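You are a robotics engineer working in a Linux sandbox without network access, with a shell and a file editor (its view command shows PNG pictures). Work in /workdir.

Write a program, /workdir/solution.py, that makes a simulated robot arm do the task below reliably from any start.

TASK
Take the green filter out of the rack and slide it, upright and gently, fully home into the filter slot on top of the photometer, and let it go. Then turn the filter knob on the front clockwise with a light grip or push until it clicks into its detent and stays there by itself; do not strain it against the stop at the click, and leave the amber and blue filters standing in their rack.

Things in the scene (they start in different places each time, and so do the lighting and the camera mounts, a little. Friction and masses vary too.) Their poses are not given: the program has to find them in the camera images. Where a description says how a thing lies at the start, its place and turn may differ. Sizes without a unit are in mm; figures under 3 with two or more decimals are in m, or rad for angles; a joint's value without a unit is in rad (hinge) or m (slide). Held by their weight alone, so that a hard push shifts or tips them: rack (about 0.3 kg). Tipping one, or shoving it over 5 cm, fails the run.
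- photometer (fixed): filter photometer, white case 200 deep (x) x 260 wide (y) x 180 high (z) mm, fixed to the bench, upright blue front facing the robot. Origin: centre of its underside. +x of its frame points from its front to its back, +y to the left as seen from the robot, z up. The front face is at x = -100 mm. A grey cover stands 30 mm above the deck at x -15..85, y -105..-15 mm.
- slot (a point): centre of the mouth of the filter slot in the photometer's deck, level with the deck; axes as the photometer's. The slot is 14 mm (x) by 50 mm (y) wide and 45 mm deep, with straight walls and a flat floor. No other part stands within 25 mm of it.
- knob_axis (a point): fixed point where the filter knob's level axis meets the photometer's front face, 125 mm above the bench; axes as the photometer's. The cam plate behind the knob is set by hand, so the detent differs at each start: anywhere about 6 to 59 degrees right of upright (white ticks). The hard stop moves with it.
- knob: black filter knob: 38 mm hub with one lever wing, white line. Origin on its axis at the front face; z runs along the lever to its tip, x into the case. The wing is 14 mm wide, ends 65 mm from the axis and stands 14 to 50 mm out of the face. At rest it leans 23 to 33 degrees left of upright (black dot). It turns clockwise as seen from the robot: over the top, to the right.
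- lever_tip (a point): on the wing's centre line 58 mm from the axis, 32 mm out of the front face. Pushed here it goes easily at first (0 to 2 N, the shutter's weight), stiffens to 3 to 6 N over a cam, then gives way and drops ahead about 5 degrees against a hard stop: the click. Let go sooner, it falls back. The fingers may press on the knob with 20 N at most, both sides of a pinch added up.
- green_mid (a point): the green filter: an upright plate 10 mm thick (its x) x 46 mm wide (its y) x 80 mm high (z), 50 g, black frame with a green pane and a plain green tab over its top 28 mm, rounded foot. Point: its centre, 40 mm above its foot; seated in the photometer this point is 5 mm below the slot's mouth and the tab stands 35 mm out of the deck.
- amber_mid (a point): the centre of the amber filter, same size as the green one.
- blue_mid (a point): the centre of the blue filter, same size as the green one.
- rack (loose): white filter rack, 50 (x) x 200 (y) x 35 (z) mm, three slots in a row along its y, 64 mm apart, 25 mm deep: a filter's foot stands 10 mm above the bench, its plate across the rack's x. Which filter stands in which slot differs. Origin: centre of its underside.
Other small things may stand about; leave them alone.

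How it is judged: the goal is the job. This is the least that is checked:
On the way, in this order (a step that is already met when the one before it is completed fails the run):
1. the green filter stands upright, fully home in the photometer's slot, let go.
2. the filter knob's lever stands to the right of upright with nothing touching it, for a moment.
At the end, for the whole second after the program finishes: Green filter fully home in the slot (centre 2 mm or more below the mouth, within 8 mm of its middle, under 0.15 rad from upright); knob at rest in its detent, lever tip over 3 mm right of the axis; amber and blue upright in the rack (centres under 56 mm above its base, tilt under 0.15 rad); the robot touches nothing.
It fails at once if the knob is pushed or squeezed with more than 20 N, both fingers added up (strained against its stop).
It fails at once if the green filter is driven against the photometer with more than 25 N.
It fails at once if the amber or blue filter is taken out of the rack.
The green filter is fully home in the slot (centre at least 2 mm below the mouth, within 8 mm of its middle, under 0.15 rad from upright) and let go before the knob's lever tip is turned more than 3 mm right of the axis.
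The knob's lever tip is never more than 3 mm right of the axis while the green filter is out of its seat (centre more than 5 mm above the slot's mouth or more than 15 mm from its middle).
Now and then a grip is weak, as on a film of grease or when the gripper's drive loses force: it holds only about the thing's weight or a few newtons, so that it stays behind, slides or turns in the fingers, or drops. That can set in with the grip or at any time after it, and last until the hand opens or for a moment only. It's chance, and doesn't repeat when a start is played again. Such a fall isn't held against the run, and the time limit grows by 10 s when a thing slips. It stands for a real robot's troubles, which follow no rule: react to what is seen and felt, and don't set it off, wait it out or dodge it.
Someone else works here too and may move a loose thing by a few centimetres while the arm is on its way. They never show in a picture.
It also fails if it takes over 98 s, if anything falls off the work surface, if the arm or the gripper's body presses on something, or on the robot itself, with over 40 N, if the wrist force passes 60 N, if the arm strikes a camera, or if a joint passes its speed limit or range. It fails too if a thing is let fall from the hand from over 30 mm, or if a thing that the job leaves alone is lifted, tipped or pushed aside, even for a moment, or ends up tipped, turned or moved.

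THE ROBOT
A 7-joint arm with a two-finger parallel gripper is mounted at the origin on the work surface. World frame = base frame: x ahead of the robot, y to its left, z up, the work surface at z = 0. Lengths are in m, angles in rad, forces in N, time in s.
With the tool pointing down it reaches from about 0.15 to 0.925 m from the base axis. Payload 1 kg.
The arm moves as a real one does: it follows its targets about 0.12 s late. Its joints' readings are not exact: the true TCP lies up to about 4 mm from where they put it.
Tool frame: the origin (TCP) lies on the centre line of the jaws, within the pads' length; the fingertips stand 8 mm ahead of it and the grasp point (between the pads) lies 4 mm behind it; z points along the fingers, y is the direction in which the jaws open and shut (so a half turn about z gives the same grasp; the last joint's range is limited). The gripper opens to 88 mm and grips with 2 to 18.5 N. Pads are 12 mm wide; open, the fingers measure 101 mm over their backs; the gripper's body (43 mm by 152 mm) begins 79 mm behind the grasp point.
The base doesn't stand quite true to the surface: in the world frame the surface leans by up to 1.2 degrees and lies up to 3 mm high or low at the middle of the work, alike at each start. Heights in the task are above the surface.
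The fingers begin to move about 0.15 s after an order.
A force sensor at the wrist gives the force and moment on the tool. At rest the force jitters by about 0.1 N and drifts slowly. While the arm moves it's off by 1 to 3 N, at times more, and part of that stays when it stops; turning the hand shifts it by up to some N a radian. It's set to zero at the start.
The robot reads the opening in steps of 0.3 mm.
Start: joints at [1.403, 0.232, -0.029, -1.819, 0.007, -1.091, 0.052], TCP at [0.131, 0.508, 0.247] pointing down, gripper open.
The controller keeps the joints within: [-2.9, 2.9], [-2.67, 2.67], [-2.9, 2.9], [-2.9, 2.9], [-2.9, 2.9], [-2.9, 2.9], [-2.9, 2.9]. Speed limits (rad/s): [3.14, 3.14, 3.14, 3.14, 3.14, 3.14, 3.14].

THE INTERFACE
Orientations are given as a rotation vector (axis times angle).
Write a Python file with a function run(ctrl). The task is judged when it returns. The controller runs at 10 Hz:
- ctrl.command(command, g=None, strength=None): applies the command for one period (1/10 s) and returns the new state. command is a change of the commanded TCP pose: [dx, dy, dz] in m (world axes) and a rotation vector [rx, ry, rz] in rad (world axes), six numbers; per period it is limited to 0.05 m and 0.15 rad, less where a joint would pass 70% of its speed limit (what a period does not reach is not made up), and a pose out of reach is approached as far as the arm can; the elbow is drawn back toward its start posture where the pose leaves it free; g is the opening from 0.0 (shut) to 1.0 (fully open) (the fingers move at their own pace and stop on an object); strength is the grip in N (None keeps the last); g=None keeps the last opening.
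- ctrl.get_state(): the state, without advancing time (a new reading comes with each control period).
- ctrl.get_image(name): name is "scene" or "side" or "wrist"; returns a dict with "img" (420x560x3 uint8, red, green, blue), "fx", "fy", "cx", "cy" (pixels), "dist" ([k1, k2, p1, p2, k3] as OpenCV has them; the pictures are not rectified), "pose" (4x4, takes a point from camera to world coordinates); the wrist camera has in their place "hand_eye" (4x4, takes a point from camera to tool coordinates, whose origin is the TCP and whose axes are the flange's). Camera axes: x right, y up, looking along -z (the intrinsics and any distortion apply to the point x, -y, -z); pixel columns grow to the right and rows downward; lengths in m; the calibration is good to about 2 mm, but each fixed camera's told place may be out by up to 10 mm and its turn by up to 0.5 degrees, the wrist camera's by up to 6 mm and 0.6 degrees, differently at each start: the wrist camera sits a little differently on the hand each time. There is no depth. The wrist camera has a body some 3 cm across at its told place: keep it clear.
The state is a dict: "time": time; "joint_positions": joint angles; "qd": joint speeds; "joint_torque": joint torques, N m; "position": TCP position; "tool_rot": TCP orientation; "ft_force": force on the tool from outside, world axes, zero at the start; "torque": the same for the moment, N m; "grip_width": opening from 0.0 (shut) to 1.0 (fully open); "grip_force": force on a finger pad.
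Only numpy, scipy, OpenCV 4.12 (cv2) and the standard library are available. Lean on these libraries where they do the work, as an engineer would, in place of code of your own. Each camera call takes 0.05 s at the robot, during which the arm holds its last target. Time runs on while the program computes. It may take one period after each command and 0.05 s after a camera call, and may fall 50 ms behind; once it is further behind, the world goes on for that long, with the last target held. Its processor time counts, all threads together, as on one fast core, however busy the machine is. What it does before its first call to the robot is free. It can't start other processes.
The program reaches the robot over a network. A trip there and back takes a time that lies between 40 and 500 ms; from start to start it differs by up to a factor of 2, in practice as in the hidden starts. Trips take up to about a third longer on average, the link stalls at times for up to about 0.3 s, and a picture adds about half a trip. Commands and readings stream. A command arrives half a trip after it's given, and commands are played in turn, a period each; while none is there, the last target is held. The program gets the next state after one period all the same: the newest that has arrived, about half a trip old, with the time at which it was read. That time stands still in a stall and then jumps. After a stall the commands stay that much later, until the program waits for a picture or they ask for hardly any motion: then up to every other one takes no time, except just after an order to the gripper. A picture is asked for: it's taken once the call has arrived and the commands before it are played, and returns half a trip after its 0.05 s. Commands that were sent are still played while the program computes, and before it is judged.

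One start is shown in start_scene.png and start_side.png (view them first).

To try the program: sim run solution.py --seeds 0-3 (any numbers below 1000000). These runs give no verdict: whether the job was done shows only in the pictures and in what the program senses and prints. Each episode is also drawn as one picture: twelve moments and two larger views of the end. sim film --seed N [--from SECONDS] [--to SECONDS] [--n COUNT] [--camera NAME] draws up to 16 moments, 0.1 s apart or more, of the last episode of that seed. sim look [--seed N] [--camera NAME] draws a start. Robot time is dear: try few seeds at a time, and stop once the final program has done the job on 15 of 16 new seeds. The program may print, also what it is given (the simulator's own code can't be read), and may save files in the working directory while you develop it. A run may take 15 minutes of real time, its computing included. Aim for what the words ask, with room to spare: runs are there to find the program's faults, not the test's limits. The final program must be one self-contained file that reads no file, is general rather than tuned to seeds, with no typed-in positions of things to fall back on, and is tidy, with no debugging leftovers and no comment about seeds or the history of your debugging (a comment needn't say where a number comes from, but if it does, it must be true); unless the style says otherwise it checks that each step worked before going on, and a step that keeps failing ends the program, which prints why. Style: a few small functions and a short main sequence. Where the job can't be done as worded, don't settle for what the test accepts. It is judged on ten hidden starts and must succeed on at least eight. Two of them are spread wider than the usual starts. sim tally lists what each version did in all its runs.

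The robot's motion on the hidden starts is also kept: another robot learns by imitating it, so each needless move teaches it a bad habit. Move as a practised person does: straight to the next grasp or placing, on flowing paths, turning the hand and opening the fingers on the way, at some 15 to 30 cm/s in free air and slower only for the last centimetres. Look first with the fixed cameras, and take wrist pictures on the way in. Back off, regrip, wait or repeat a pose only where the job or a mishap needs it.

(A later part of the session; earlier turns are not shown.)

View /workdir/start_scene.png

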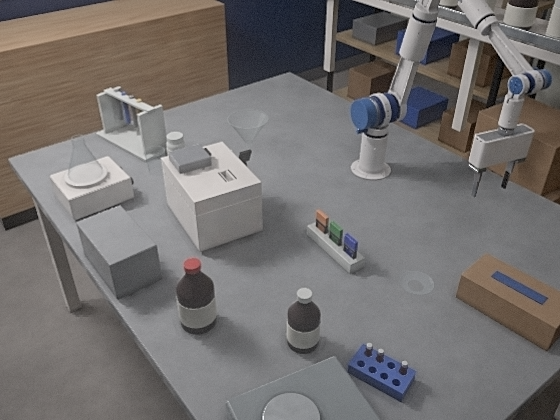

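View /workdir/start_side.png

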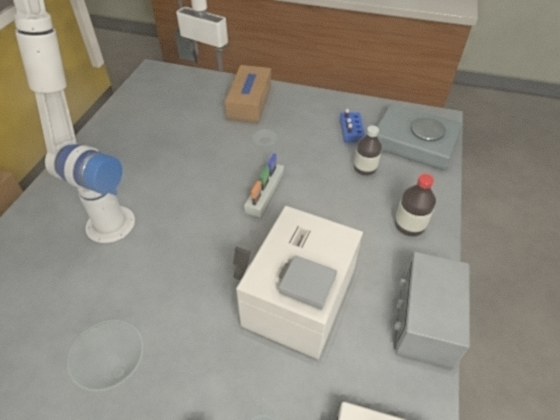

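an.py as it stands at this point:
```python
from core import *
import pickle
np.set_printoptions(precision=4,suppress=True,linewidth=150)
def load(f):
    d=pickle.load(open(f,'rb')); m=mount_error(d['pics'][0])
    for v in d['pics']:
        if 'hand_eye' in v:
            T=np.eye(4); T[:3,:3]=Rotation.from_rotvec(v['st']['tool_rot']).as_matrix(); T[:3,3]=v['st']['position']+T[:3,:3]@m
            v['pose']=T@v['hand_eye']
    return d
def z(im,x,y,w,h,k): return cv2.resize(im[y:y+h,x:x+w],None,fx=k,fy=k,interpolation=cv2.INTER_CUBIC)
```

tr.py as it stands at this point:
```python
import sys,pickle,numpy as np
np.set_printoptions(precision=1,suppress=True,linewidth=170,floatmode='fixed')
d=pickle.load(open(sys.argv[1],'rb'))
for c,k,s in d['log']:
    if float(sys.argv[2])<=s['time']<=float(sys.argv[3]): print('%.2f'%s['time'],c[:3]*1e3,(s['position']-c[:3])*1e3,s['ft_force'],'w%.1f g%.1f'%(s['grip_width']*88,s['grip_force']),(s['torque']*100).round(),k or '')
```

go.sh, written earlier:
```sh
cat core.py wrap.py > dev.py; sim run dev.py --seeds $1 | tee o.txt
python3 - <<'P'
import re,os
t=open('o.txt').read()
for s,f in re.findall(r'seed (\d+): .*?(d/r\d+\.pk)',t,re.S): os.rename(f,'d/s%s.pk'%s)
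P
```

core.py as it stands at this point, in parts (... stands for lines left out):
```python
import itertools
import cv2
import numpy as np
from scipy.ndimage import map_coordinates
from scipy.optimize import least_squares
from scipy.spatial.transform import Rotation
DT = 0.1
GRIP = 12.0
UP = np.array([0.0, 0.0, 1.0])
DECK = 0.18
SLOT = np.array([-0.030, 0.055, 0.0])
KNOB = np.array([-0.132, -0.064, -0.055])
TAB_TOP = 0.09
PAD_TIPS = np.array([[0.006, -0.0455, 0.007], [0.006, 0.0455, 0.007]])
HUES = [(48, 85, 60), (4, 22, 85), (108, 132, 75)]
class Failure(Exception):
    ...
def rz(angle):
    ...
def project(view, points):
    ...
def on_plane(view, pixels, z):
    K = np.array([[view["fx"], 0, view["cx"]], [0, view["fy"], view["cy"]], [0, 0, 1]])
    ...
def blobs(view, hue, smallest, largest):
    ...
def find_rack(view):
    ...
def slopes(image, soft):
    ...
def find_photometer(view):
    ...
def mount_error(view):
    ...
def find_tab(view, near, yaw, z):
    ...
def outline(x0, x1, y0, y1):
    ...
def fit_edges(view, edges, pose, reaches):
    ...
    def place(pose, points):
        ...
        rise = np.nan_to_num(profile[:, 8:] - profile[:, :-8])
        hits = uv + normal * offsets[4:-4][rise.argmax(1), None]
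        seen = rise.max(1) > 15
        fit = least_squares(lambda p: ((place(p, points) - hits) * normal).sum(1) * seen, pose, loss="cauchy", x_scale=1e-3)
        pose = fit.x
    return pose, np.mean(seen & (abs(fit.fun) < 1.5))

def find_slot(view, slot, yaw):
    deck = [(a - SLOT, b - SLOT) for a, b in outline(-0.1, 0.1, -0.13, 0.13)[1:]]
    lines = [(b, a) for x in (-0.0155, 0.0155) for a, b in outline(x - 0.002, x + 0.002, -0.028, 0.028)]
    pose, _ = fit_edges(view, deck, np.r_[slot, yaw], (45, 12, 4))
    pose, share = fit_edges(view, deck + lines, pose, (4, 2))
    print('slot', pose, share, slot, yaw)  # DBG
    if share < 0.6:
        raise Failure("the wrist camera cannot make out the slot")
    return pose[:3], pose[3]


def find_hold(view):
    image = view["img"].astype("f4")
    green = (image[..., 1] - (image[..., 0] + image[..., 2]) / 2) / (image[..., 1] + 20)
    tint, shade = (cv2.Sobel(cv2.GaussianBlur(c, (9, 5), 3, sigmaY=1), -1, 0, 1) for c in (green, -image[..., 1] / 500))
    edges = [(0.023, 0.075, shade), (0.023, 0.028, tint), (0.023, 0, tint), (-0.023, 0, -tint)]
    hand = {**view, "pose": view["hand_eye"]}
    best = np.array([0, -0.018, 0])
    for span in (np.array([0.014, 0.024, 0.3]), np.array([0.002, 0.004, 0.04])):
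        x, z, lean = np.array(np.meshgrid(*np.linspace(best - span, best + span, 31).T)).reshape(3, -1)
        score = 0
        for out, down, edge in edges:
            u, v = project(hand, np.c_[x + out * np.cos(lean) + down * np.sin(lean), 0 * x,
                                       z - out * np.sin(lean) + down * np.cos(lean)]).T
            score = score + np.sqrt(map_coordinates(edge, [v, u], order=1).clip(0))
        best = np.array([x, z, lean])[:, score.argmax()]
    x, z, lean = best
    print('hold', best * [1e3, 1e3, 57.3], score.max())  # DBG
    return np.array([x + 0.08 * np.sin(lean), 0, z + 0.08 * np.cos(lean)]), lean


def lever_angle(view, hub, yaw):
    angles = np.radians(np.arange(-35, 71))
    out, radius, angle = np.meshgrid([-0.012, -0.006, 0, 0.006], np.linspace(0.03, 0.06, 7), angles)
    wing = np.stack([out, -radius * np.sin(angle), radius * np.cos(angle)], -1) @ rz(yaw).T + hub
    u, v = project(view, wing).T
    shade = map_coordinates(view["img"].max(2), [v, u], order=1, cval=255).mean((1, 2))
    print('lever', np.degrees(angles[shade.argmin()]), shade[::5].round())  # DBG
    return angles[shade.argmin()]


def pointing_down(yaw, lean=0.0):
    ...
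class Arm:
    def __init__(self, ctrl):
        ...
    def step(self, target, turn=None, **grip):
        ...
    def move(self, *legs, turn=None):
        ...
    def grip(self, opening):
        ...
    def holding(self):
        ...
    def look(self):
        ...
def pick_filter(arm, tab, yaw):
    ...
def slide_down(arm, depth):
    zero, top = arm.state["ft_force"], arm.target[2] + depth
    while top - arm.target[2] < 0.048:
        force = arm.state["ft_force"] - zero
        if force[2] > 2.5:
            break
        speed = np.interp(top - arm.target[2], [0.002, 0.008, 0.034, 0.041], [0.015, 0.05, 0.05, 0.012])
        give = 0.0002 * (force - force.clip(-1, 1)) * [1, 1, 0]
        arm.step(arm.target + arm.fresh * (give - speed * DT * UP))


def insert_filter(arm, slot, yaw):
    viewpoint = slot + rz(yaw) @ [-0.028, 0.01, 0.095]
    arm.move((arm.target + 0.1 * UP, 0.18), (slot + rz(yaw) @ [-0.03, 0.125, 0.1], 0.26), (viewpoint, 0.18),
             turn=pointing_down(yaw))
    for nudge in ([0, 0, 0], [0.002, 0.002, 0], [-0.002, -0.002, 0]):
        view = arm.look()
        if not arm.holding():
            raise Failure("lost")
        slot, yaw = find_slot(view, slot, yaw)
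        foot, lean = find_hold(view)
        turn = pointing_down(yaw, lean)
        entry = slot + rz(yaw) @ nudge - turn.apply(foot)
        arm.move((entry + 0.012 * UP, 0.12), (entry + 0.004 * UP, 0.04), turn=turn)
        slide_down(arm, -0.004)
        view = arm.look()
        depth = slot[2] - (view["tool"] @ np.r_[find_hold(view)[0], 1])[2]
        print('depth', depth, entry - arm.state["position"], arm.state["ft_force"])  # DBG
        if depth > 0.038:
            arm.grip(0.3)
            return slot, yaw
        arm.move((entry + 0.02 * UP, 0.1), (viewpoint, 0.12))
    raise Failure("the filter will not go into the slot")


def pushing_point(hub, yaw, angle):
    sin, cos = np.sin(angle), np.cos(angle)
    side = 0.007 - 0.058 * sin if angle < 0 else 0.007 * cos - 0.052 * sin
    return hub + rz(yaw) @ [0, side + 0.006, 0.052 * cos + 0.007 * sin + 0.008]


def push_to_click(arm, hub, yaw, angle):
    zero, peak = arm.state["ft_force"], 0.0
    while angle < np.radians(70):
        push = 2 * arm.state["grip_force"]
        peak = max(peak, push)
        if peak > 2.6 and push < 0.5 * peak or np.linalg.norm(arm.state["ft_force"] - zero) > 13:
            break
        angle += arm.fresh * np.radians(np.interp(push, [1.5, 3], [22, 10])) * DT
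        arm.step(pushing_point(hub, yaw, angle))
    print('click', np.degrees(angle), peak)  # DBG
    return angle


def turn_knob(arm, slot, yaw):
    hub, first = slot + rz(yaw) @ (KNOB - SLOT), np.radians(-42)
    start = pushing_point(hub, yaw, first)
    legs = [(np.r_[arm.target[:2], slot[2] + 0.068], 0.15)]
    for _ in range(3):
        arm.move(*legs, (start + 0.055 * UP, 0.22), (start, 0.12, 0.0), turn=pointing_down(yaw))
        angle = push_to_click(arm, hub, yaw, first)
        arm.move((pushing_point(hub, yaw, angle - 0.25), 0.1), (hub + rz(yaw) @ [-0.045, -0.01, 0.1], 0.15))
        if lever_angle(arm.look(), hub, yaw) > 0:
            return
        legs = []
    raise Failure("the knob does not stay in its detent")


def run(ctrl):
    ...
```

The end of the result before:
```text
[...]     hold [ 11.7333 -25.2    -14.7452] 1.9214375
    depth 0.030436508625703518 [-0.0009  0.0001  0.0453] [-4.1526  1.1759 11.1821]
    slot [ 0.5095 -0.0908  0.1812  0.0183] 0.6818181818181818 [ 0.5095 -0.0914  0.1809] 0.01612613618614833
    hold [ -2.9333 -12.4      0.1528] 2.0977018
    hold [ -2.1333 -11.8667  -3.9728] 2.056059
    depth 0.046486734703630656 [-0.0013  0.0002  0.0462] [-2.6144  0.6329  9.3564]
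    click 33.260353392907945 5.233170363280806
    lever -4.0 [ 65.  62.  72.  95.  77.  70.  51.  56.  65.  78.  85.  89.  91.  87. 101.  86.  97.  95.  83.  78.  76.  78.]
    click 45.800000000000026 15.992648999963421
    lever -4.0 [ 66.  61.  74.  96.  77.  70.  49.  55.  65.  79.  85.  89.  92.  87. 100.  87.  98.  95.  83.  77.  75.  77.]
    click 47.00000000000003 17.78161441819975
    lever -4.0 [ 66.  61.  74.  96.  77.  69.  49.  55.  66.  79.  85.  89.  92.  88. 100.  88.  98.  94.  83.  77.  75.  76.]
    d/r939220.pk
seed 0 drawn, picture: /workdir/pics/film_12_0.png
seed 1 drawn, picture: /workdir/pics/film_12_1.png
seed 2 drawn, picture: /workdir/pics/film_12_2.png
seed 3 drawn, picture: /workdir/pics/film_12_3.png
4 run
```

```bash
cd /workdir; python3 -c "
from an import *
D=[load('d/s%d.pk'%i)['pics'] for i in range(4)]
ims=[D[0][5],D[2][5],D[1][5],D[1][6],D[3][5],D[3][6],D[1][7],D[3][-3],D[3][-1]]
ims=[v['img'] for v in ims]
cv2.imwrite('m1.png',np.vstack([np.hstack(ims[i:i+3]) for i in (0,3,6)])[...,::-1])
"; python3 tr.py d/s1.pk 8.5 18.8; echo; python3 tr.py d/s3.pk 9 12.5
```

View /workdir/m1.png

```text
8.57 [634.1 -59.3 275.0] [0.2 2.6 0.5] [ 0.4  0.1 -0.7] w10.0 g12.0 [-1.0 -0.0 -0.0] 
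8.93 [635.2 -59.4 274.3] [-1.0  0.3  1.1] [-0.1  0.2 -0.4] w10.0 g12.0 [ 0.0 -0.0  1.0] {'g': None}
9.03 [638.4 -59.5 272.4] [-4.1  0.5  3.0] [ 0.1  0.1 -0.5] w10.0 g12.0 [0.0 0.0 1.0] {'g': None}
9.12 [644.8 -59.9 268.4] [-10.1   0.8   6.7] [-0.2  0.3 -0.2] w10.0 g12.0 [ 1.0  1.0 -0.0] {'g': None}
9.22 [652.3 -60.4 263.5] [-14.7   1.1   9.9] [ 0.5  0.3 -0.1] w10.0 g12.0 [ 2.0  1.0 -0.0] {'g': None}
9.32 [658.7 -60.8 258.6] [-15.1   1.1  11.2] [-0.2  0.2 -0.2] w10.0 g12.0 [ 0.0 -1.0  1.0] {'g': None}
9.43 [661.9 -61.0 254.9] [-11.3   0.8  10.1] [-0.0  0.5 -0.5] w10.0 g12.0 [-0.0 -0.0 -1.0] {'g': None}
9.53 [662.9 -61.0 252.2] [-5.9  0.4  7.7] [-0.0  0.2 -0.6] w10.0 g12.0 [ 0.0 -1.0  0.0] {'g': None}
9.62 [662.9 -61.0 250.4] [-2.1  0.2  5.3] [ 0.1 -0.1 -0.1] w10.0 g12.0 [-0.0 -0.0 -1.0] {'g': None}
9.72 [662.9 -61.0 249.5] [-0.4  0.0  3.5] [ 0.4 -0.1 -0.6] w10.0 g12.0 [ 1.0  1.0 -1.0] {'g': None}
9.83 [662.9 -61.0 249.2] [ 0.9 -0.1  2.8] [ 0.2  0.1 -0.2] w10.0 g12.0 [ 1.0 -1.0 -1.0] {'g': None}
9.93 [662.9 -61.0 247.7] [ 0.9 -0.0  3.5] [-0.1  0.2 -0.4] w10.0 g12.0 [-1.0 -1.0  0.0] 
10.03 [662.9 -61.0 246.2] [0.6 0.0 4.0] [ 0.1  0.1 -0.5] w10.0 g12.0 [0.0 1.0 1.0] 
10.12 [662.9 -61.0 244.7] [0.4 0.0 4.2] [ 0.3  0.2 -0.1] w10.0 g12.0 [-0.0 -2.0 -1.0] 
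10.22 [662.9 -61.0 243.2] [0.3 0.1 3.9] [ 0.3  0.0 -0.3] w10.0 g12.0 [-1.0  0.0  0.0] 
10.32 [662.9 -61.0 241.7] [0.2 0.1 3.8] [ 0.4 -0.1 -0.2] w10.0 g12.0 [ 1.0 -0.0  0.0] 
10.43 [662.9 -61.0 239.3] [0.1 0.1 4.6] [ 0.2  0.1 -0.2] w10.0 g12.0 [-0.0  1.0  0.0] 
10.53 [662.9 -61.0 235.6] [0.2 0.1 6.8] [ 0.1 -0.0 -0.3] w10.0 g12.0 [ 0.0 -1.0 -0.0] 
10.62 [662.9 -61.0 230.6] [0.2 0.1 9.5] [ 0.6 -0.0 -0.8] w10.0 g12.0 [ 1.0 -1.0 -0.0] 
10.72 [662.9 -61.0 225.6] [ 0.2  0.0 11.0] [-0.0  0.0 -0.6] w10.0 g12.0 [ 0.0 -0.0 -0.0] 
10.82 [662.9 -61.0 220.6] [ 0.1  0.1 11.4] [-0.3  0.7 -0.2] w10.0 g12.0 [-1.0 -0.0 -0.0] 
10.93 [662.9 -61.0 215.6] [ 0.1  0.1 11.3] [ 0.4  0.1 -0.3] w10.0 g12.0 [-1.0 -0.0  1.0] 
11.03 [662.9 -61.0 210.6] [ 0.1  0.0 11.3] [-0.2 -0.0 -0.2] w10.0 g12.0 [-0.0 -1.0  0.0] 
11.12 [662.9 -61.0 205.9] [ 0.1  0.1 11.0] [ 0.2  0.3 -0.6] w10.0 g12.0 [-2.0 -1.0 -0.0] 
11.22 [662.9 -61.0 203.8] [0.1 0.1 8.2] [ 0.1  0.4 -0.3] w10.0 g12.0 [-1.0 -0.0  0.0] 
11.32 [662.9 -61.0 202.6] [-0.0  0.1  4.9] [ 0.2  0.5 -0.5] w10.0 g12.0 [ 0.0 -0.0  0.0] 
11.43 [662.9 -61.0 201.4] [-0.0  0.1  3.3] [ 0.3  0.2 -0.7] w10.0 g12.0 [-0.0 -1.0 -1.0] 
11.53 [662.9 -61.0 200.2] [0.1 0.0 3.0] [ 0.3 -0.2 -0.4] w10.0 g12.0 [-1.0  0.0  1.0] 
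11.62 [662.9 -61.0 199.0] [0.2 0.0 3.2] [ 0.1 -0.0 -0.5] w10.0 g12.0 [-1.0 -1.0  1.0] 
11.72 [662.9 -61.0 197.8] [0.2 0.1 3.2] [ 0.0 -0.2 -0.3] w10.0 g12.0 [-1.0  0.0  0.0] 
11.82 [662.9 -61.0 196.6] [0.4 0.1 3.9] [-0.4  0.4  2.5] w10.0 g12.0 [ 1.0 14.0 -1.0] 
11.93 [662.9 -61.0 196.6] [0.9 0.0 3.8] [-0.8  0.6  5.6] w10.0 g12.0 [ 3.0 26.0 -2.0] 
12.22 [662.9 -61.0 196.6] [ 1.8 -0.2  3.8] [-1.3  0.5  8.1] w10.0 g12.0 [ 4.0 36.0 -1.0] {'g': 0.3, 'strength': 12.0}
12.32 [662.9 -61.0 196.6] [ 1.8 -0.2  3.8] [-1.1  0.7  8.0] w10.0 g12.0 [ 3.0 36.0  1.0] {'g': 0.3, 'strength': 12.0}
12.43 [662.9 -61.0 196.6] [ 1.4 -0.0  2.3] [ 0.1 -0.2  0.7] w14.0 g0.0 [ 1.0 -1.0 -2.0] {'g': 0.3, 'strength': 12.0}
12.53 [662.9 -61.0 196.6] [-0.4  0.1 -0.4] [-0.0  0.1  0.2] w24.6 g0.0 [ 1.0 -0.0 -0.0] {'g': 0.3, 'strength': 12.0}
12.62 [662.9 -61.0 196.6] [-0.4  0.0 -0.6] [0.2 0.3 0.2] w26.3 g0.0 [-1.0 -1.0  0.0] {'g': 0.3, 'strength': 12.0}
12.72 [662.9 -61.0 198.0] [-0.3  0.0 -2.1] [0.1 0.2 0.2] w26.3 g0.0 [ 1.0 -1.0 -1.0] {'g': None}
12.82 [662.9 -61.0 202.3] [-0.3  0.0 -6.4] [0.1 0.4 0.3] w26.3 g0.0 [ 1.0 -2.0  1.0] {'g': None}
12.93 [662.9 -61.0 210.9] [ -0.9   0.1 -14.7] [0.5 0.1 0.2] w26.3 g0.0 [ 1.0 -0.0  0.0] {'g': None}
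13.03 [662.9 -61.0 222.3] [ -1.0   0.1 -22.1] [-0.3  0.3  0.1] w26.3 g0.0 [-0.0  1.0 -0.0] {'g': None}
13.12 [660.9 -62.1 233.2] [  1.5   1.1 -24.5] [0.4 0.9 0.4] w26.3 g0.0 [ 1.0  0.0 -1.0] {'g': None}
13.22 [654.9 -65.3 240.3] [  7.9   4.3 -20.4] [1.0 0.0 0.2] w26.3 g0.0 [-0.0 -1.0 -1.0] {'g': None}
13.32 [642.9 -71.7 241.7] [ 18.5   9.8 -10.7] [ 0.7  0.7 -0.2] w26.3 g0.0 [-0.0 -1.0 -1.0] {'g': None}
13.43 [626.8 -80.3 239.3] [30.4 16.1  0.2] [ 0.7 -0.1 -0.1] w26.3 g0.0 [-1.0 -1.0 -1.0] {'g': None}
13.53 [608.8 -90.0 235.0] [37.6 21.0  7.2] [ 0.5  0.3 -0.6] w26.3 g0.0 [ 1.0 -1.0 -1.0] {'g': None}
13.62 [590.7 -99.6 230.6] [40.1 22.2  9.8] [ 0.7 -0.0  0.3] w26.3 g0.0 [ 0.0 -1.0 -0.0] {'g': None}
13.72 [ 574.6 -108.2  225.5] [40.2 22.1 11.7] [-0.2 -0.2 -0.5] w26.3 g0.0 [ 0.0 -1.0 -1.0] {'g': None}
13.82 [ 562.6 -114.6  219.0] [32.8 18.1 13.6] [ 1.0 -0.2 -1.1] w26.3 g0.0 [-0.0 -0.0 -1.0] {'g': None}
13.93 [ 556.6 -117.8  210.2] [22.5 12.5 17.5] [0.0 0.3 0.2] w26.3 g0.0 [-0.0  1.0 -0.0] {'g': 0.0}
14.03 [ 554.6 -118.9  199.9] [11.9  6.7 21.6] [-0.3 -0.4 -0.2] w26.3 g0.0 [-1.0  2.0 -0.0] {'g': 0.0}
14.13 [ 554.6 -118.9  188.9] [ 4.1  2.3 23.7] [-0.0  0.0 -0.1] w22.3 g0.0 [-0.0  2.0  0.0] {'g': 0.0}
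14.22 [ 554.6 -118.9  179.2] [ 1.4  0.8 25.0] [-0.3 -0.1  1.2] w7.6 g0.0 [ 1.0  1.0 -1.0] {'g': 0.0}
14.32 [ 554.6 -118.9  171.8] [ 0.7  0.5 21.1] [-0.3  0.4  0.4] w1.0 g0.0 [ 0.0 -0.0 -1.0] {'g': 0.0}
14.43 [ 554.6 -118.9  168.2] [ 0.3  0.4 14.1] [ 0.3  0.1 -0.2] w0.3 g0.0 [ 1.0 -0.0  1.0] {'g': None}
14.53 [ 554.6 -118.9  166.9] [-0.0  0.2  6.8] [-0.1  0.5 -0.4] w0.3 g0.0 [-1.0  0.0 -0.0] {'g': None}
14.62 [ 554.4 -120.6  168.4] [0.1 1.6 1.2] [ 0.3  0.4 -0.0] w0.3 g0.0 [ 1.0 -1.0 -1.0] 
14.72 [ 554.2 -122.3  169.9] [ 0.2  2.8 -1.9] [ 0.1  0.2 -0.0] w0.3 g0.0 [-1.0 -0.0  0.0] 
14.82 [ 554.0 -124.1  171.3] [ 0.1  3.3 -3.2] [ 0.4 -0.1  0.2] w0.3 g0.0 [-1.0  0.0 -1.0] 
14.93 [ 553.8 -125.9  172.7] [-0.7  3.5 -4.4] [ 0.0  0.0 -0.1] w0.3 g0.0 [ 1.0  1.0 -1.0] 
15.03 [ 553.7 -127.8  173.9] [-0.4  3.6 -4.0] [ 0.3 -0.4 -0.0] w0.3 g0.0 [-1.0 -1.0  0.0] 
15.12 [ 553.5 -129.7  175.2] [ 0.0  3.8 -3.2] [ 0.1  0.6 -0.6] w0.3 g0.4 [14.0 -1.0 -2.0] 
15.22 [ 553.3 -131.7  176.3] [ 0.2  4.3 -2.8] [ 0.1  0.4 -0.5] w0.3 g0.1 [ 5.0  1.0 -0.0] 
15.32 [ 553.1 -133.7  177.4] [ 0.4  4.4 -2.4] [ 0.2  0.2 -0.4] w0.3 g0.0 [ 2.0 -0.0 -1.0] 
15.43 [ 552.8 -135.7  178.5] [ 0.5  4.5 -2.1] [ 0.3 -0.1  0.3] w0.3 g0.0 [ 2.0 -0.0 -1.0] 
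15.53 [ 552.6 -137.8  179.4] [ 0.5  4.6 -2.0] [-0.0  0.5 -0.1] w0.3 g0.1 [ 4.0 -0.0 -1.0] 
15.62 [ 552.4 -139.9  180.3] [ 0.5  4.7 -1.8] [-0.0  0.4 -0.5] w0.3 g0.1 [ 6.0 -1.0 -0.0] 
15.72 [ 552.2 -142.0  181.2] [ 0.6  4.8 -1.6] [ 0.2  0.5 -0.5] w0.3 g0.2 [ 4.0 -2.0 -1.0] 
15.82 [ 552.0 -144.1  181.9] [ 0.6  4.9 -1.5] [ 0.2  0.7 -0.6] w0.3 g0.2 [ 5.0 -2.0  0.0] 
15.93 [ 551.8 -146.3  182.6] [ 0.6  5.0 -1.3] [ 0.2  0.7 -0.4] w0.3 g0.2 [ 5.0 -1.0  0.0] 
16.02 [ 551.6 -148.5  183.2] [ 0.7  5.0 -1.1] [-0.0  0.6 -0.2] w0.3 g0.2 [ 7.0 -2.0 -1.0] 
16.12 [ 551.3 -150.7  183.8] [ 0.7  5.1 -1.0] [ 0.1  0.5 -0.6] w0.3 g0.3 [ 9.0 -3.0 -1.0] 
16.23 [ 551.1 -152.9  184.2] [ 0.7  5.2 -0.8] [-0.0  1.0 -0.4] w0.3 g0.3 [11.0 -4.0 -0.0] 
16.32 [ 550.9 -155.1  184.6] [ 0.7  5.2 -0.7] [ 0.5  1.0 -0.3] w0.3 g0.3 [11.0 -4.0  0.0] 
16.43 [ 550.7 -157.3  185.0] [ 0.7  5.2 -0.5] [ 0.5  0.5 -0.5] w0.3 g0.3 [ 9.0 -6.0 -1.0] 
16.52 [ 550.5 -159.3  185.2] [ 0.7  5.0 -0.2] [ 0.2  0.7 -1.0] w0.3 g0.3 [12.0 -6.0 -1.0] 
16.62 [ 550.2 -161.3  185.4] [0.7 4.9 0.1] [ 0.5  1.1 -0.8] w0.3 g0.5 [18.0 -8.0  0.0] 
16.73 [ 550.0 -163.3  185.4] [0.6 4.9 0.4] [ 0.4  1.5 -0.9] w0.3 g0.5 [20.0 -7.0 -0.0] 
16.82 [ 549.8 -165.3  185.4] [0.6 4.9 0.8] [ 0.3  1.3 -1.2] w0.3 g0.5 [19.0 -5.0  1.0] 
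16.93 [ 549.6 -167.3  185.4] [0.6 4.8 1.2] [ 0.6  1.4 -0.8] w0.3 g0.6 [22.0 -6.0 -1.0] 
17.02 [ 549.4 -169.3  185.2] [0.6 4.9 1.3] [0.1 2.2 0.1] w0.3 g1.0 [36.0 -2.0  0.0] 
17.12 [ 549.3 -171.0  185.0] [0.7 4.9 1.3] [-0.2  3.5  1.1] w0.3 g1.6 [58.0  5.0 -1.0] 
17.23 [ 549.2 -171.9  184.9] [0.7 4.4 1.3] [-0.9  4.6  2.1] w0.3 g2.2 [77.0 18.0 -2.0] 
17.32 [ 549.1 -172.8  184.8] [0.6 3.9 1.2] [-1.2  4.9  2.9] w0.3 g2.7 [89.0 24.0 -3.0] 
17.43 [ 549.0 -173.7  184.6] [0.6 3.6 1.2] [-1.2  5.1  3.3] w0.3 g2.8 [90.0 25.0 -2.0] 
17.52 [ 548.9 -174.6  184.5] [0.6 3.5 1.3] [-0.7  5.0  3.5] w0.3 g2.7 [87.0 21.0 -2.0] 
17.62 [ 548.8 -175.5  184.3] [0.6 3.0 1.2] [-1.0  4.4  3.0] w0.3 g2.3 [74.0 18.0 -2.0] 
17.73 [ 548.7 -176.4  184.1] [0.4 1.3 0.9] [0.2 1.2 0.3] w0.3 g0.2 [ 5.0  3.0 -0.0] 
17.82 [ 548.8 -175.6  184.1] [-0.2 -1.3  0.2] [ 0.2  0.4 -0.0] w0.3 g0.0 [-1.0 -1.0  0.0] {'g': None}
17.92 [ 549.0 -173.5  184.4] [-0.7 -4.2 -0.2] [0.4 0.3 0.0] w0.3 g0.0 [-1.0 -0.0 -0.0] {'g': None}
18.02 [ 548.3 -170.2  185.6] [-0.1 -7.5 -1.5] [0.3 0.3 0.0] w0.3 g0.0 [-1.0 -1.0 -1.0] {'g': None}
18.12 [ 545.6 -167.4  188.6] [ 3.0 -9.4 -4.4] [ 0.2 -0.0  0.0] w0.3 g0.0 [-1.0 -2.0  2.0] {'g': None}
18.23 [ 539.6 -166.9  194.1] [ 9.3 -6.3 -8.6] [ 0.2 -0.0  0.3] w0.3 g0.0 [1.0 0.0 0.0] {'g': None}
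18.32 [ 531.4 -168.4  201.3] [ 14.8  -0.9 -12.9] [ 0.6  0.5 -0.1] w0.3 g0.0 [ 1.0 -0.0 -1.0] {'g': None}
18.43 [ 522.1 -170.9  209.2] [ 18.9   3.6 -15.7] [0.2 0.2 0.1] w0.3 g0.0 [-0.0 -2.0  1.0] {'g': None}
18.53 [ 513.9 -173.1  216.2] [ 19.5   6.8 -15.3] [-0.2  0.3  0.9] w0.3 g0.0 [ 2.0 -2.0 -1.0] {'g': None}
18.62 [ 507.7 -174.7  221.5] [ 17.5   6.2 -13.4] [-0.1 -0.3 -0.2] w0.3 g0.0 [0.0 1.0 0.0] {'g': None}
18.73 [ 504.6 -175.6  224.1] [11.9  4.1 -8.8] [ 0.2 -0.6  0.4] w0.3 g0.0 [-0.0  1.0 -0.0] {'g': None}

9.07 [506.5 -87.9 261.3] [-10.5   0.4   7.7] [ 0.2  0.5 -0.7] w10.0 g12.0 [-0.0  0.0 -1.0] {'g': None}
9.18 [509.3 -88.0 257.9] [-6.7  0.3  6.6] [ 0.2 -0.2 -0.6] w10.0 g12.0 [ 0.0 -0.0 -0.0] {'g': None}
9.28 [510.2 -88.1 255.3] [-3.3  0.2  5.5] [-0.5 -0.3 -0.9] w10.0 g12.0 [ 0.0 -0.0  2.0] {'g': None}
9.38 [510.2 -88.1 253.5] [-0.7  0.0  3.9] [-0.4 -0.2 -1.0] w10.0 g12.0 [ 0.0 -0.0  0.0] {'g': None}
9.48 [510.2 -88.1 252.6] [1.0 0.1 3.3] [-0.2 -0.3 -0.4] w10.0 g12.0 [ 0.0 -1.0  0.0] {'g': None}
9.58 [510.2 -88.1 252.3] [0.9 0.0 2.2] [-0.1 -0.2 -0.5] w10.0 g12.0 [-2.0  1.0  1.0] {'g': None}
9.68 [510.2 -88.1 250.8] [0.6 0.0 2.7] [-0.1 -0.3 -0.6] w10.0 g12.0 [-1.0  1.0  0.0] 
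9.78 [510.2 -88.1 249.3] [0.5 0.1 3.1] [-0.2  0.0 -0.6] w10.0 g12.0 [ 0.0 -0.0 -0.0] 
9.88 [510.2 -88.1 247.8] [0.3 0.1 3.4] [-0.2 -0.2 -0.7] w10.0 g12.0 [-1.0  0.0 -0.0] 
9.97 [510.2 -88.1 246.3] [0.2 0.1 3.3] [-0.1 -0.1 -0.9] w10.0 g12.0 [-0.0  0.0 -2.0] 
10.08 [510.2 -88.1 244.8] [0.2 0.1 3.0] [-0.1  0.1 -0.9] w10.0 g12.0 [ 1.0 -1.0  0.0] 
10.18 [510.2 -88.1 242.5] [0.1 0.1 4.0] [-0.3  0.0 -0.6] w10.0 g12.0 [-0.0  1.0 -1.0] 
10.28 [510.2 -88.1 238.7] [0.2 0.0 5.8] [-0.1 -0.5 -0.4] w10.0 g12.0 [-0.0  0.0 -0.0] 
10.38 [510.2 -88.1 233.7] [0.2 0.0 7.9] [-0.3  0.2 -0.7] w10.0 g12.0 [ 0.0  0.0 -0.0] 
10.48 [510.2 -88.1 228.7] [0.2 0.1 8.8] [-0.6 -0.1 -0.8] w10.0 g12.0 [-0.0 -0.0 -1.0] 
10.58 [510.2 -88.1 223.7] [0.1 0.1 8.8] [ 0.1  0.0 -0.9] w10.0 g12.0 [0.0 0.0 1.0] 
10.68 [510.2 -88.1 218.7] [0.1 0.1 8.8] [-0.4 -0.2 -1.1] w10.0 g12.0 [ 0.0  0.0 -0.0] 
10.78 [510.2 -88.1 213.7] [0.1 0.1 9.2] [-0.4  0.1 -1.4] w10.0 g12.0 [-2.0  0.0  0.0] 
10.88 [510.2 -88.1 209.0] [0.1 0.1 8.9] [-0.1 -0.1 -0.8] w10.0 g12.0 [-1.0  0.0  0.0] 
10.97 [510.2 -88.1 206.9] [0.1 0.1 6.2] [ 0.2 -0.1 -0.7] w10.0 g12.0 [-1.0 -1.0 -0.0] 
11.08 [510.2 -88.1 205.7] [-0.1  0.1  3.2] [-0.0  0.3 -1.2] w10.0 g12.0 [-0.0 -1.0  0.0] 
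11.18 [510.2 -88.1 204.5] [0.0 0.1 2.5] [ 0.1  0.4 -0.8] w10.0 g12.0 [-0.0 -1.0  1.0] 
11.28 [510.2 -88.1 203.3] [0.2 0.0 2.5] [-0.2 -0.1 -1.0] w10.0 g12.0 [-0.0 -0.0 -1.0] 
11.38 [510.2 -88.1 202.1] [0.2 0.0 2.5] [-0.2  0.1 -0.6] w10.0 g12.0 [-1.0  1.0 -0.0] 
11.48 [510.2 -88.1 200.9] [0.2 0.0 2.5] [-0.5 -0.0 -0.9] w10.0 g12.0 [-0.0 -1.0  1.0] 
11.57 [510.2 -88.1 199.7] [0.2 0.0 3.0] [-1.0  0.5  3.6] w10.0 g12.0 [ 7.0 16.0  0.0] 
11.68 [510.2 -88.1 199.7] [ 0.8 -0.1  2.9] [-2.1  0.6  7.1] w10.0 g12.0 [12.0 45.0  0.0] 
11.93 [510.2 -88.1 200.8] [ 1.4 -0.3  1.8] [-2.8  1.0 10.0] w10.0 g12.0 [18.0 64.0 -1.0] {'g': None}
12.03 [510.2 -88.1 204.1] [ 1.5 -0.3 -1.5] [-3.1  1.0 10.5] w10.0 g12.0 [20.0 69.0  0.0] {'g': None}
12.12 [510.2 -88.1 210.6] [ 1.0 -0.2 -7.9] [-0.5  0.0  2.1] w10.0 g12.0 [1.0 9.0 2.0] {'g': None}
12.23 [510.2 -88.1 219.3] [ -1.3   0.3 -15.0] [-0.6 -0.3 -0.7] w10.0 g12.0 [-1.0  3.0  0.0] {'g': None}
12.32 [510.2 -88.1 229.1] [ -1.5   0.3 -18.5] [ 0.0  0.1 -0.7] w10.0 g12.0 [2.0 0.0 1.0] {'g': None}
12.43 [510.2 -88.1 238.9] [ -0.5   0.1 -17.4] [-0.2  0.1 -1.2] w10.0 g12.0 [ 0.0 -1.0 -0.0] {'g': None}
```

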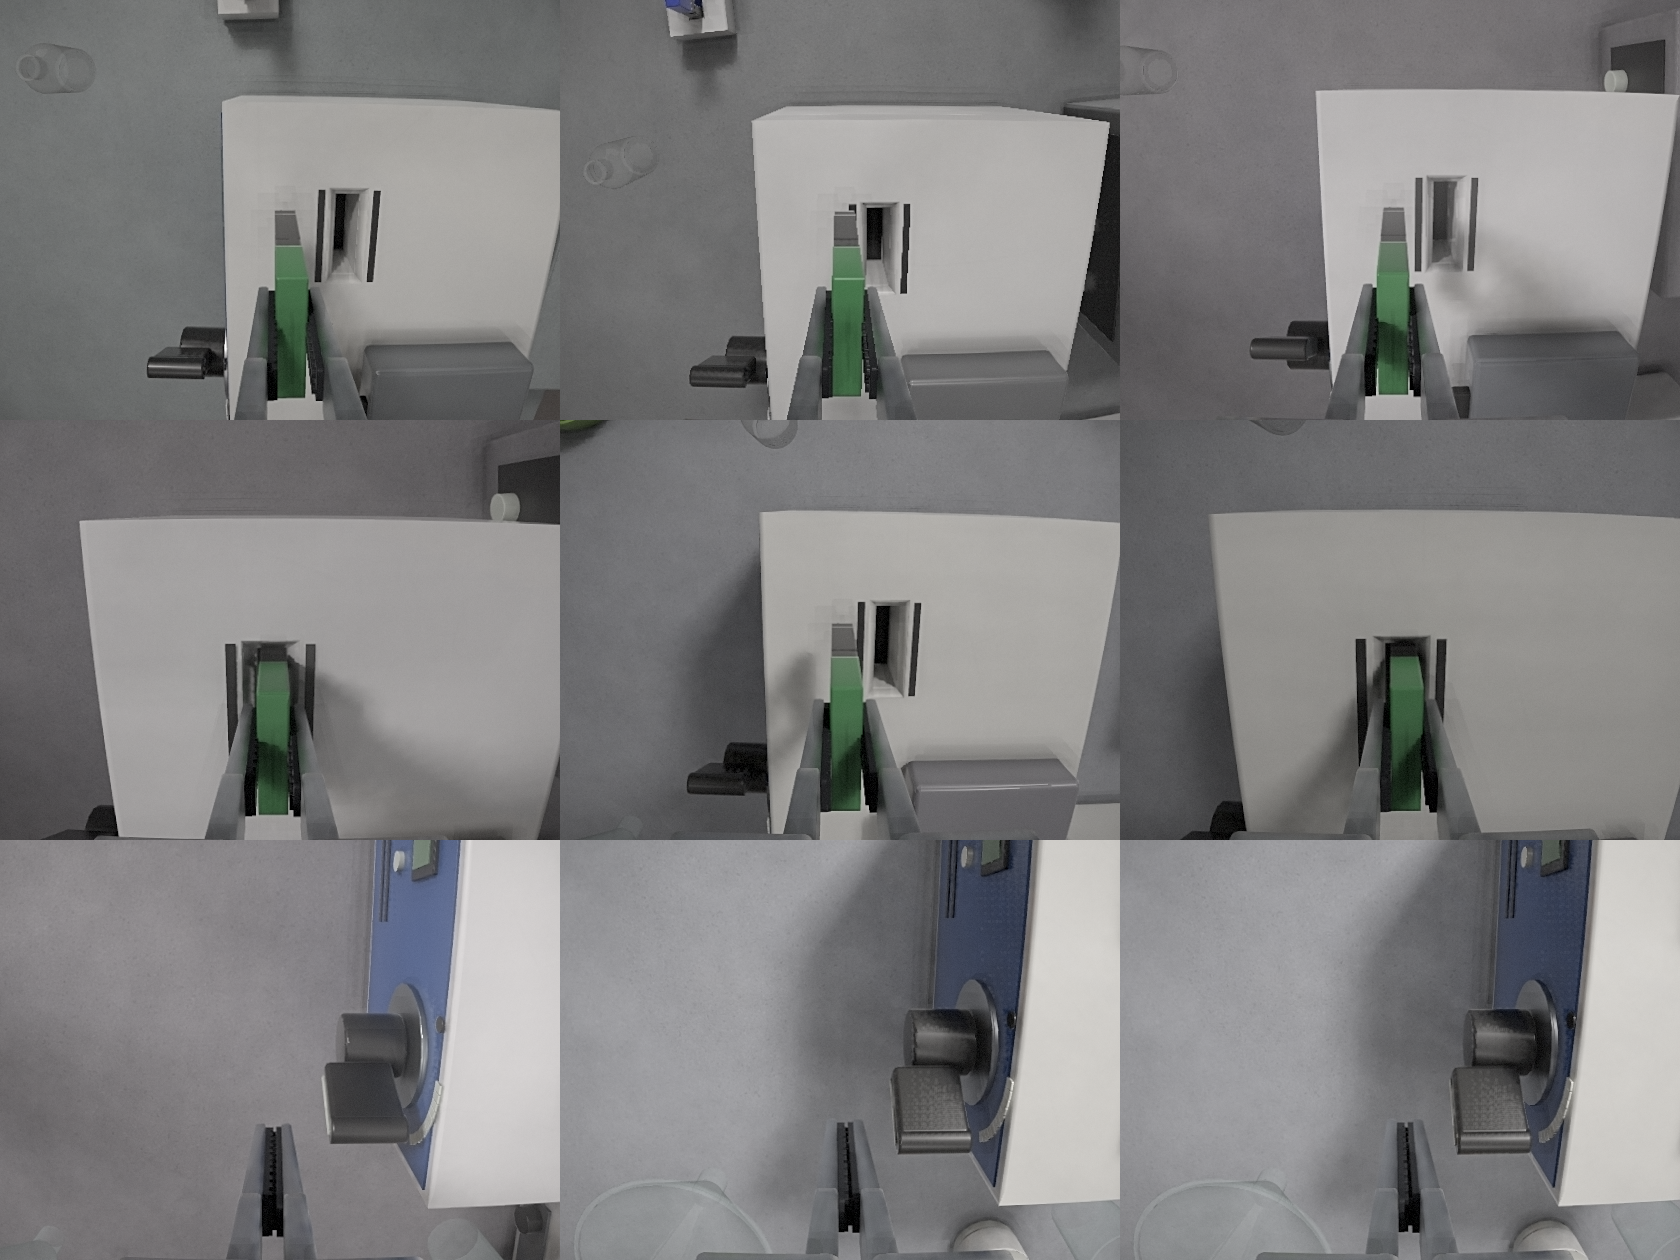

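```bash
cd /workdir; python3 - <<'E'
import re
s=open('core.py').read()
def rep(name,new):
    global s
    i=s.index('def '+name+'('); j=s.index('\ndef ',i+5)
    s=s[:i]+new.strip()+'\n\n'+s[j:]
rep('find_slot','''
def find_slot(view, slot, yaw):
    back, left, front = [(a - SLOT, b - SLOT) for a, b in outline(-0.1, 0.1, -0.13, 0.13)[1:]]
    lines = [(b, a) for x in (-0.0155, 0.0155) for a, b in outline(x - 0.002, x + 0.002, -0.028, 0.028)]
    pose, _ = fit_edges(view, [back, left, front], np.r_[slot, yaw], (50, 15))
    pose, share = fit_edges(view, [back, front] + lines, pose, (16, 6, 2))
    print('slot', pose, share, slot, yaw)  # DBG
    if share < 0.5:
        raise Failure("the wrist camera cannot make out the slot")
    return pose[:3], pose[3]
''')
rep('lever_angle','''
def lever_is_at(view, hub, yaw, angle):
    angles = np.arange(max(angle - 0.1, 0.06), max(angle, 0) + 0.4, 0.01)
    out, sweep = np.meshgrid(np.linspace(-0.014, -0.002, 7), angles)
    arc = np.stack([out, -0.06 * np.sin(sweep), 0.06 * np.cos(sweep)], -1) @ rz(yaw).T + hub
    u, v = project(view, arc).T
    shade = map_coordinates(view["img"].max(2), [v, u], order=1, mode="nearest").mean(0)
    print('lever', np.degrees(angles[2 + (shade[5:] / shade[:-5]).argmax()] - angle), (shade[5:] / shade[:-5]).max())  # DBG
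    return (shade[5:] / shade[:-5]).max() > 1.3
''')
s=s.replace("if lever_angle(arm.look(), hub, yaw) > 0:","if lever_is_at(arm.look(), hub, yaw, angle):")
s=s.replace("def find_hold(view):","def find_hold(view, foot_shows=True):").replace("(0.023, 0.075, shade)","(0.023, 0.075, shade * foot_shows)").replace("find_hold(view)[0]","find_hold(view, False)[0]")
s=s.replace("[-0.028, 0.01, 0.095]","[-0.035, -0.008, 0.095]")
open('core.py','w').write(s)
E
python3 -c "
from an import *
D=[load('d/s%d.pk'%i)['pics'] for i in range(4)]
S=[find_slot(d[5],*find_photometer(d[1])) for d in D]
for i,j in ((1,5),(1,6),(3,5),(3,6),(3,8),(3,10)):
  v=dict(D[i][j]); T=v['hand_eye'].copy(); T[:3,3]+=mount_error(D[i][0]); v['hand_eye']=T; find_hold(v,j==5)
for i,a in ((1,20.8),(3,33.3),(1,-10),(3,0)):
  s,y=S[i]; lever_is_at(D[i][-1],s+rz(y)@(KNOB-SLOT),y,np.radians(a))
cv2.imwrite('m1.png',np.hstack([D[3][1]['img'],D[3][2]['img']])[...,::-1])
for zz in (.1,.15,.2,.25): print(on_plane(D[3][1],[106,351],zz),on_plane(D[3][2],[259,117],zz))
"; python3 tr.py d/s3.pk 21 40 | awk '$0~/g[1-9]/' | cut -c1-100
```

```text
slot [ 0.6563 -0.0191  0.1795  0.0891] 0.875 [ 0.6494 -0.0234  0.18  ] 0.10471975511965978
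slot [ 0.6628 -0.0626  0.1795 -0.1036] 0.9333333333333333 [ 0.6609 -0.0722  0.18  ] -0.10471975511965978
slot [ 0.6356  0.0005  0.1798 -0.1357] 0.675 [0.6429 0.0036 0.18  ] -0.13962634015954636
slot [ 0.5104 -0.091   0.1803  0.0172] 0.8 [ 0.5131 -0.0961  0.18  ] 0.03490658503988659
hold [ -1.2    -14.8     -0.5348] 2.0752347
hold [ -1.4667 -14.      -1.7572] 1.6067631
hold [ -2.6667 -12.6667   0.    ] 2.0739298
hold [  9.0667 -21.2    -17.7248] 1.8384057
hold [ 10.6667 -22.8    -19.482 ] 1.8529551
hold [  9.0667 -21.2    -17.7248] 1.8564935
lever 15.469860468532245 2.1628440366972477
lever -2.2918311805232885 1.942211055276382
lever 30.053522829578807 1.1759465478841873
lever 13.750987083139751 1.0839813374805598
[[ 0.2421 -0.3813  0.1   ]] [[ 0.2336 -0.4047  0.1   ]]
[[ 0.2666 -0.3952  0.15  ]] [[ 0.2879 -0.3242  0.15  ]]
[[ 0.2911 -0.4092  0.2   ]] [[ 0.3423 -0.2438  0.2   ]]
[[ 0.3157 -0.4231  0.25  ]] [[ 0.3967 -0.1633  0.25  ]]
21.01 [508.3 -90.0 205.0] [-0.1  0.1  2.8] [ 2.0  0.2 -0.3] w10.0 g12.0 [  2.0 -43.0  -2.0] 
21.12 [508.5 -90.0 203.8] [-0.3  0.1  2.5] [ 1.7  0.1 -0.2] w10.0 g12.0 [  2.0 -36.0  -0.0] 
21.21 [508.7 -90.0 202.6] [-0.5  0.0  2.5] [ 1.8  0.1 -0.4] w10.0 g12.0 [  1.0 -29.0  -1.0] 
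21.31 [508.9 -90.0 201.4] [-0.6 -0.0  2.3] [ 1.1  0.0 -0.4] w10.0 g12.0 [  2.0 -24.0  -1.0] 
21.42 [508.9 -90.0 200.2] [-0.6 -0.1  2.5] [0.0 0.2 4.7] w10.0 g12.0 [ 7.0 -2.0 -0.0] 
21.52 [508.9 -90.0 200.2] [-0.3 -0.2  2.5] [-1.7  0.9  8.4] w10.0 g12.0 [16.0 46.0 -2.0] 
21.76 [508.9 -90.0 200.2] [-0.1 -0.2  2.5] [-2.6  0.8  9.4] w10.0 g12.0 [16.0 63.0  0.0] {'g': 0.3, 
21.86 [508.9 -90.0 200.2] [-0.1 -0.2  2.5] [-2.5  0.8  9.3] w10.0 g12.0 [16.0 63.0 -1.0] {'g': 0.3, 
27.16 [ 409.9 -222.1  184.0] [0.2 4.1 1.3] [1.1 2.6 0.0] w0.3 g1.3 [ 52.0 -26.0  -0.0] 
27.26 [ 409.9 -223.3  183.7] [0.3 3.7 1.2] [0.9 4.0 0.4] w0.3 g1.9 [ 70.0 -23.0   2.0] 
27.35 [ 409.9 -224.1  183.3] [0.3 3.2 1.0] [0.9 4.8 1.4] w0.3 g2.3 [ 83.0 -21.0  -0.0] 
27.46 [ 410.0 -225.0  183.0] [0.3 2.8 0.9] [1.0 5.0 1.2] w0.3 g2.6 [ 90.0 -18.0   0.0] 
27.56 [ 410.0 -225.8  182.7] [0.3 2.8 0.9] [1.0 5.3 1.1] w0.3 g2.6 [ 93.0 -19.0   1.0] 
27.66 [ 410.0 -226.7  182.3] [0.3 2.7 1.0] [1.0 4.6 1.3] w0.3 g2.4 [ 88.0 -21.0   2.0] 
27.75 [ 410.0 -227.5  181.9] [0.3 2.4 0.9] [1.3 4.0 0.2] w0.3 g1.8 [ 77.0 -29.0   0.0] 
34.41 [ 410.2 -236.6  176.6] [0.0 3.5 2.5] [-0.6  2.6  2.9] w0.3 g2.0 [48.0  8.0  1.0] 
34.51 [ 410.2 -237.3  176.1] [0.1 3.6 2.5] [-2.2  7.5  8.9] w0.3 g5.7 [128.0  39.0  -1.0] 
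34.61 [ 410.2 -238.1  175.5] [0.2 4.1 2.8] [-3.8  9.6 13.1] w0.3 g8.0 [171.0  73.0  -1.0] 
34.71 [ 410.2 -237.4  175.9] [0.2 3.3 2.3] [-4.8 11.1 15.7] w0.3 g9.4 [197.0  92.0  -2.0] {'g': None
34.81 [ 410.2 -235.6  177.0] [0.3 1.4 1.1] [-5.5 11.3 16.7] w0.3 g9.8 [198.0 104.0  -3.0] {'g': None
34.91 [ 409.1 -232.4  179.8] [ 1.4 -1.8 -1.7] [-5.9 10.6 16.0] w0.3 g9.3 [186.0 111.0  -4.0] {'g': N
35.00 [ 406.0 -229.0  184.7] [ 4.4 -4.7 -5.9] [-2.5  6.9  6.5] w0.3 g4.7 [121.0  51.0  -2.0] {'g': N
```

```bash
cd /workdir; python3 - <<'E'
s=open('core.py').read()
s=s.replace("def find_hold(view, foot_shows=True):","def find_hold(view, known_lean=None):").replace("shade * foot_shows","shade * free").replace("find_hold(view, False)[0]","find_hold(view, lean)[0]")
s=s.replace('''    image = view["img"].astype("f4")
    green =''','''    free = known_lean is None
    image = view["img"].astype("f4")
    green =''')
s=s.replace("best = np.array([0, -0.018, 0])","best = np.array([0, -0.018, known_lean or 0])").replace("0.024, 0.3]","0.024, 0.25 * free]").replace("0.004, 0.04]","0.004, 0.04 * free]").replace("        score = 0\n","        score = -abs(lean)\n")
s=s.replace("force[2] > 2.5","force[2] > 2").replace("[0.002, 0.008, 0.034, 0.041], [0.015, 0.05, 0.05, 0.012]","[0.002, 0.008, 0.034, 0.042], [0.015, 0.05, 0.05, 0.008]")
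s=s.replace("def push_to_click(arm, hub, yaw, angle):","def push_to_click(arm, hub, yaw, angle, reached):")
s=s.replace("- zero) > 13:","- zero) > 10:")
s=s.replace("        angle += arm.fresh * np.radians(np.interp(push, [1.5, 3], [22, 10])) * DT\n","""        rate = np.interp(peak, [1.5, 3, 6, 8], [22, 10, 9, 4]) if angle < reached else 4
        angle += arm.fresh * np.radians(rate) * DT
""")
s=s.replace("angle = push_to_click(arm, hub, yaw, first)","angle = push_to_click(arm, hub, yaw, first, angle)").replace("    legs = [(np.r_[arm.target[:2], slot[2] + 0.068], 0.15)]\n","    legs, angle = [(np.r_[arm.target[:2], slot[2] + 0.068], 0.15)], np.inf\n")
open('core.py','w').write(s)
E
bash go.sh 5-12 | grep -v '^      \|drawn'
```

```text
seed 5: ran (21.05 s, 0.17 s of it while the program computed)
  peaks (forces smoothed over 0.04 s; joint_speed as a share of its limit): {'wrist_N': 9.09, 'joint_speed': 0.25}
  printed:
    mount [-0.0051 -0.0018  0.0001]
    tab [0.3967 0.2577 0.09  ] 0.01628831375022549 [-0.0007 -0.0003 -0.025 ]
    slot [ 0.5058 -0.1475  0.1813 -0.0984] 0.8916666666666667 [ 0.4989 -0.148   0.18  ] -0.06981317007977318
    hold [-2.     -8.6667  0.9168] 2.0776801731586456
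    hold [ -0.4    -10.8      0.9168] 1.5963304963111877
    depth 0.044113707145164965 [-0.001   0.0003  0.0462] [-1.9436  0.7243  8.0735]
    click 30.304232296662747 5.389224618629669
    lever -1.718873385392465 1.4837962962962963
    d/r057331.pk
seed 6: stopped at 36.62 s: the program stopped with an error, or used up its computing time (36.62 s, 0.16 s of it while the program computed)
  peaks (forces smoothed over 0.04 s; joint_speed as a share of its limit): {'wrist_N': 18.0, 'joint_speed': 0.26}
  printed:
    Traceback (most recent call last):
    program.Failure: the knob does not stay in its detent
    mount [-0.0004 -0.002   0.006 ]
    tab [0.5855 0.1373 0.09  ] 0.23322852148326112 [-0.0009  0.0009 -0.025 ]
    slot [ 0.5697 -0.117   0.1815 -0.0849] 0.8916666666666667 [ 0.5689 -0.113   0.18  ] -0.06981317007977318
    hold [ -1.6    -15.0667  -0.4584] 2.0383263392448425
    hold [ -0.9333 -15.8667  -0.4584] 1.5602962834835052
    depth 0.044292232148211985 [-0.0012  0.0001  0.0451] [-1.4964  0.7051  6.8382]
    click 39.208616633257044 5.134861467886367
    lever -4.583662361046583 1.2170731707317075
    click 48.60000000000003 9.916812636656687
    lever 20.626480624709654 1.069767441860465
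    click 51.20000000000003 12.24951192154549
    lever 21.19943841984048 1.194915254237288
    d/r853929.pk
seed 7: ran (20.55 s, 0.17 s of it while the program computed)
  peaks (forces smoothed over 0.04 s; joint_speed as a share of its limit): {'wrist_N': 8.43, 'joint_speed': 0.2}
  printed:
    mount [-0.0008  0.0013  0.004 ]
    tab [0.5557 0.207  0.09  ] -0.16846879001895076 [ 0.0004  0.0008 -0.025 ]
    slot [0.5817 0.0262 0.179  0.0082] 0.9 [0.5731 0.0289 0.18  ] 0.03490658503988659
    hold [ -1.7333 -14.2667  -0.764 ] 2.0931823722521465
    hold [ -1.0667 -15.0667  -0.764 ] 1.620338129202525
    depth 0.04349465917170625 [-0.0013 -0.0007  0.0443] [-1.4199  1.3827  7.9748]
    click 22.174086617131625 5.207598767301533
    lever 16.042818263663072 2.141057934508816
    d/r065297.pk
seed 8: stopped at 0.67 s: the program stopped with an error, or used up its computing time (0.67 s, 0.09 s of it while the program computed)
  peaks (forces smoothed over 0.04 s; joint_speed as a share of its limit): {'wrist_N': 0.01, 'joint_speed': 0.0}
  printed:
    Traceback (most recent call last):
    TypeError: Value after * must be an iterable, not NoneType
    mount [0.0005 0.0017 0.0034]
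    d/r368165.pk
seed 9: ran (20.96 s, 0.25 s of it while the program computed)
  peaks (forces smoothed over 0.04 s; joint_speed as a share of its limit): {'wrist_N': 6.56, 'joint_speed': 0.18}
  printed:
    mount [-0.0011 -0.0027  0.0041]
    tab [0.5009 0.254  0.09  ] -0.19383710348275734 [-0.0003  0.0008 -0.025 ]
    slot [ 0.5654 -0.0182  0.1799  0.0674] 0.8666666666666667 [ 0.5562 -0.0172  0.18  ] 0.06981317007977318
    hold [ -4.9333 -12.9333   0.6494] 1.929254276672999
    hold [ -5.4667 -12.1333   0.6494] 1.374833283940951
    depth 0.04674694711653499 [-0.0012  0.0002  0.046 ] [-1.1439 -0.215   6.1431]
    click 33.94980028673899 5.415194106826675
    lever -2.2918311805232885 1.5160599571734477
    d/r243136.pk
seed 10: stopped at 0.71 s: the program stopped with an error, or used up its computing time (0.71 s, 0.12 s of it while the program computed)
  peaks (forces smoothed over 0.04 s; joint_speed as a share of its limit): {'wrist_N': 0.01, 'joint_speed': 0.0}
  printed:
    Traceback (most recent call last):
    TypeError: Value after * must be an iterable, not NoneType
    mount [ 0.0024  0.0036 -0.0004]
    d/r693709.pk
seed 11: stopped at 0.75 s: the program stopped with an error, or used up its computing time (0.75 s, 0.21 s of it while the program computed)
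  peaks (forces smoothed over 0.04 s; joint_speed as a share of its limit): {'wrist_N': 0.01, 'joint_speed': 0.0}
  printed:
    Traceback (most recent call last):
    TypeError: Value after * must be an iterable, not NoneType
    mount [ 0.0041 -0.0021 -0.0001]
    d/r840010.pk
seed 12: ran (21.12 s, 0.27 s of it while the program computed)
  peaks (forces smoothed over 0.04 s; joint_speed as a share of its limit): {'wrist_N': 7.77, 'joint_speed': 0.2}
  printed:
    mount [-0.0028  0.0004  0.0056]
    tab [0.5705 0.2904 0.09  ] -0.11704019124033106 [ 0.0002  0.0008 -0.025 ]
    slot [ 0.5453 -0.1299  0.1815  0.0485] 0.875 [ 0.5362 -0.1272  0.18  ] 0.06981317007977318
    hold [ -2.     -14.8     -0.8022] 1.908786921262741
    hold [ -1.7333 -15.0667  -0.8022] 1.2373232231140137
    depth 0.04376929613311392 [-0.0013  0.0001  0.044 ] [-1.5298  1.1503  7.2706]
    click 27.280355079756564 5.421961961474153
    lever 0.5729577951308269 2.377049180327869
    d/r176125.pk
8 run
```

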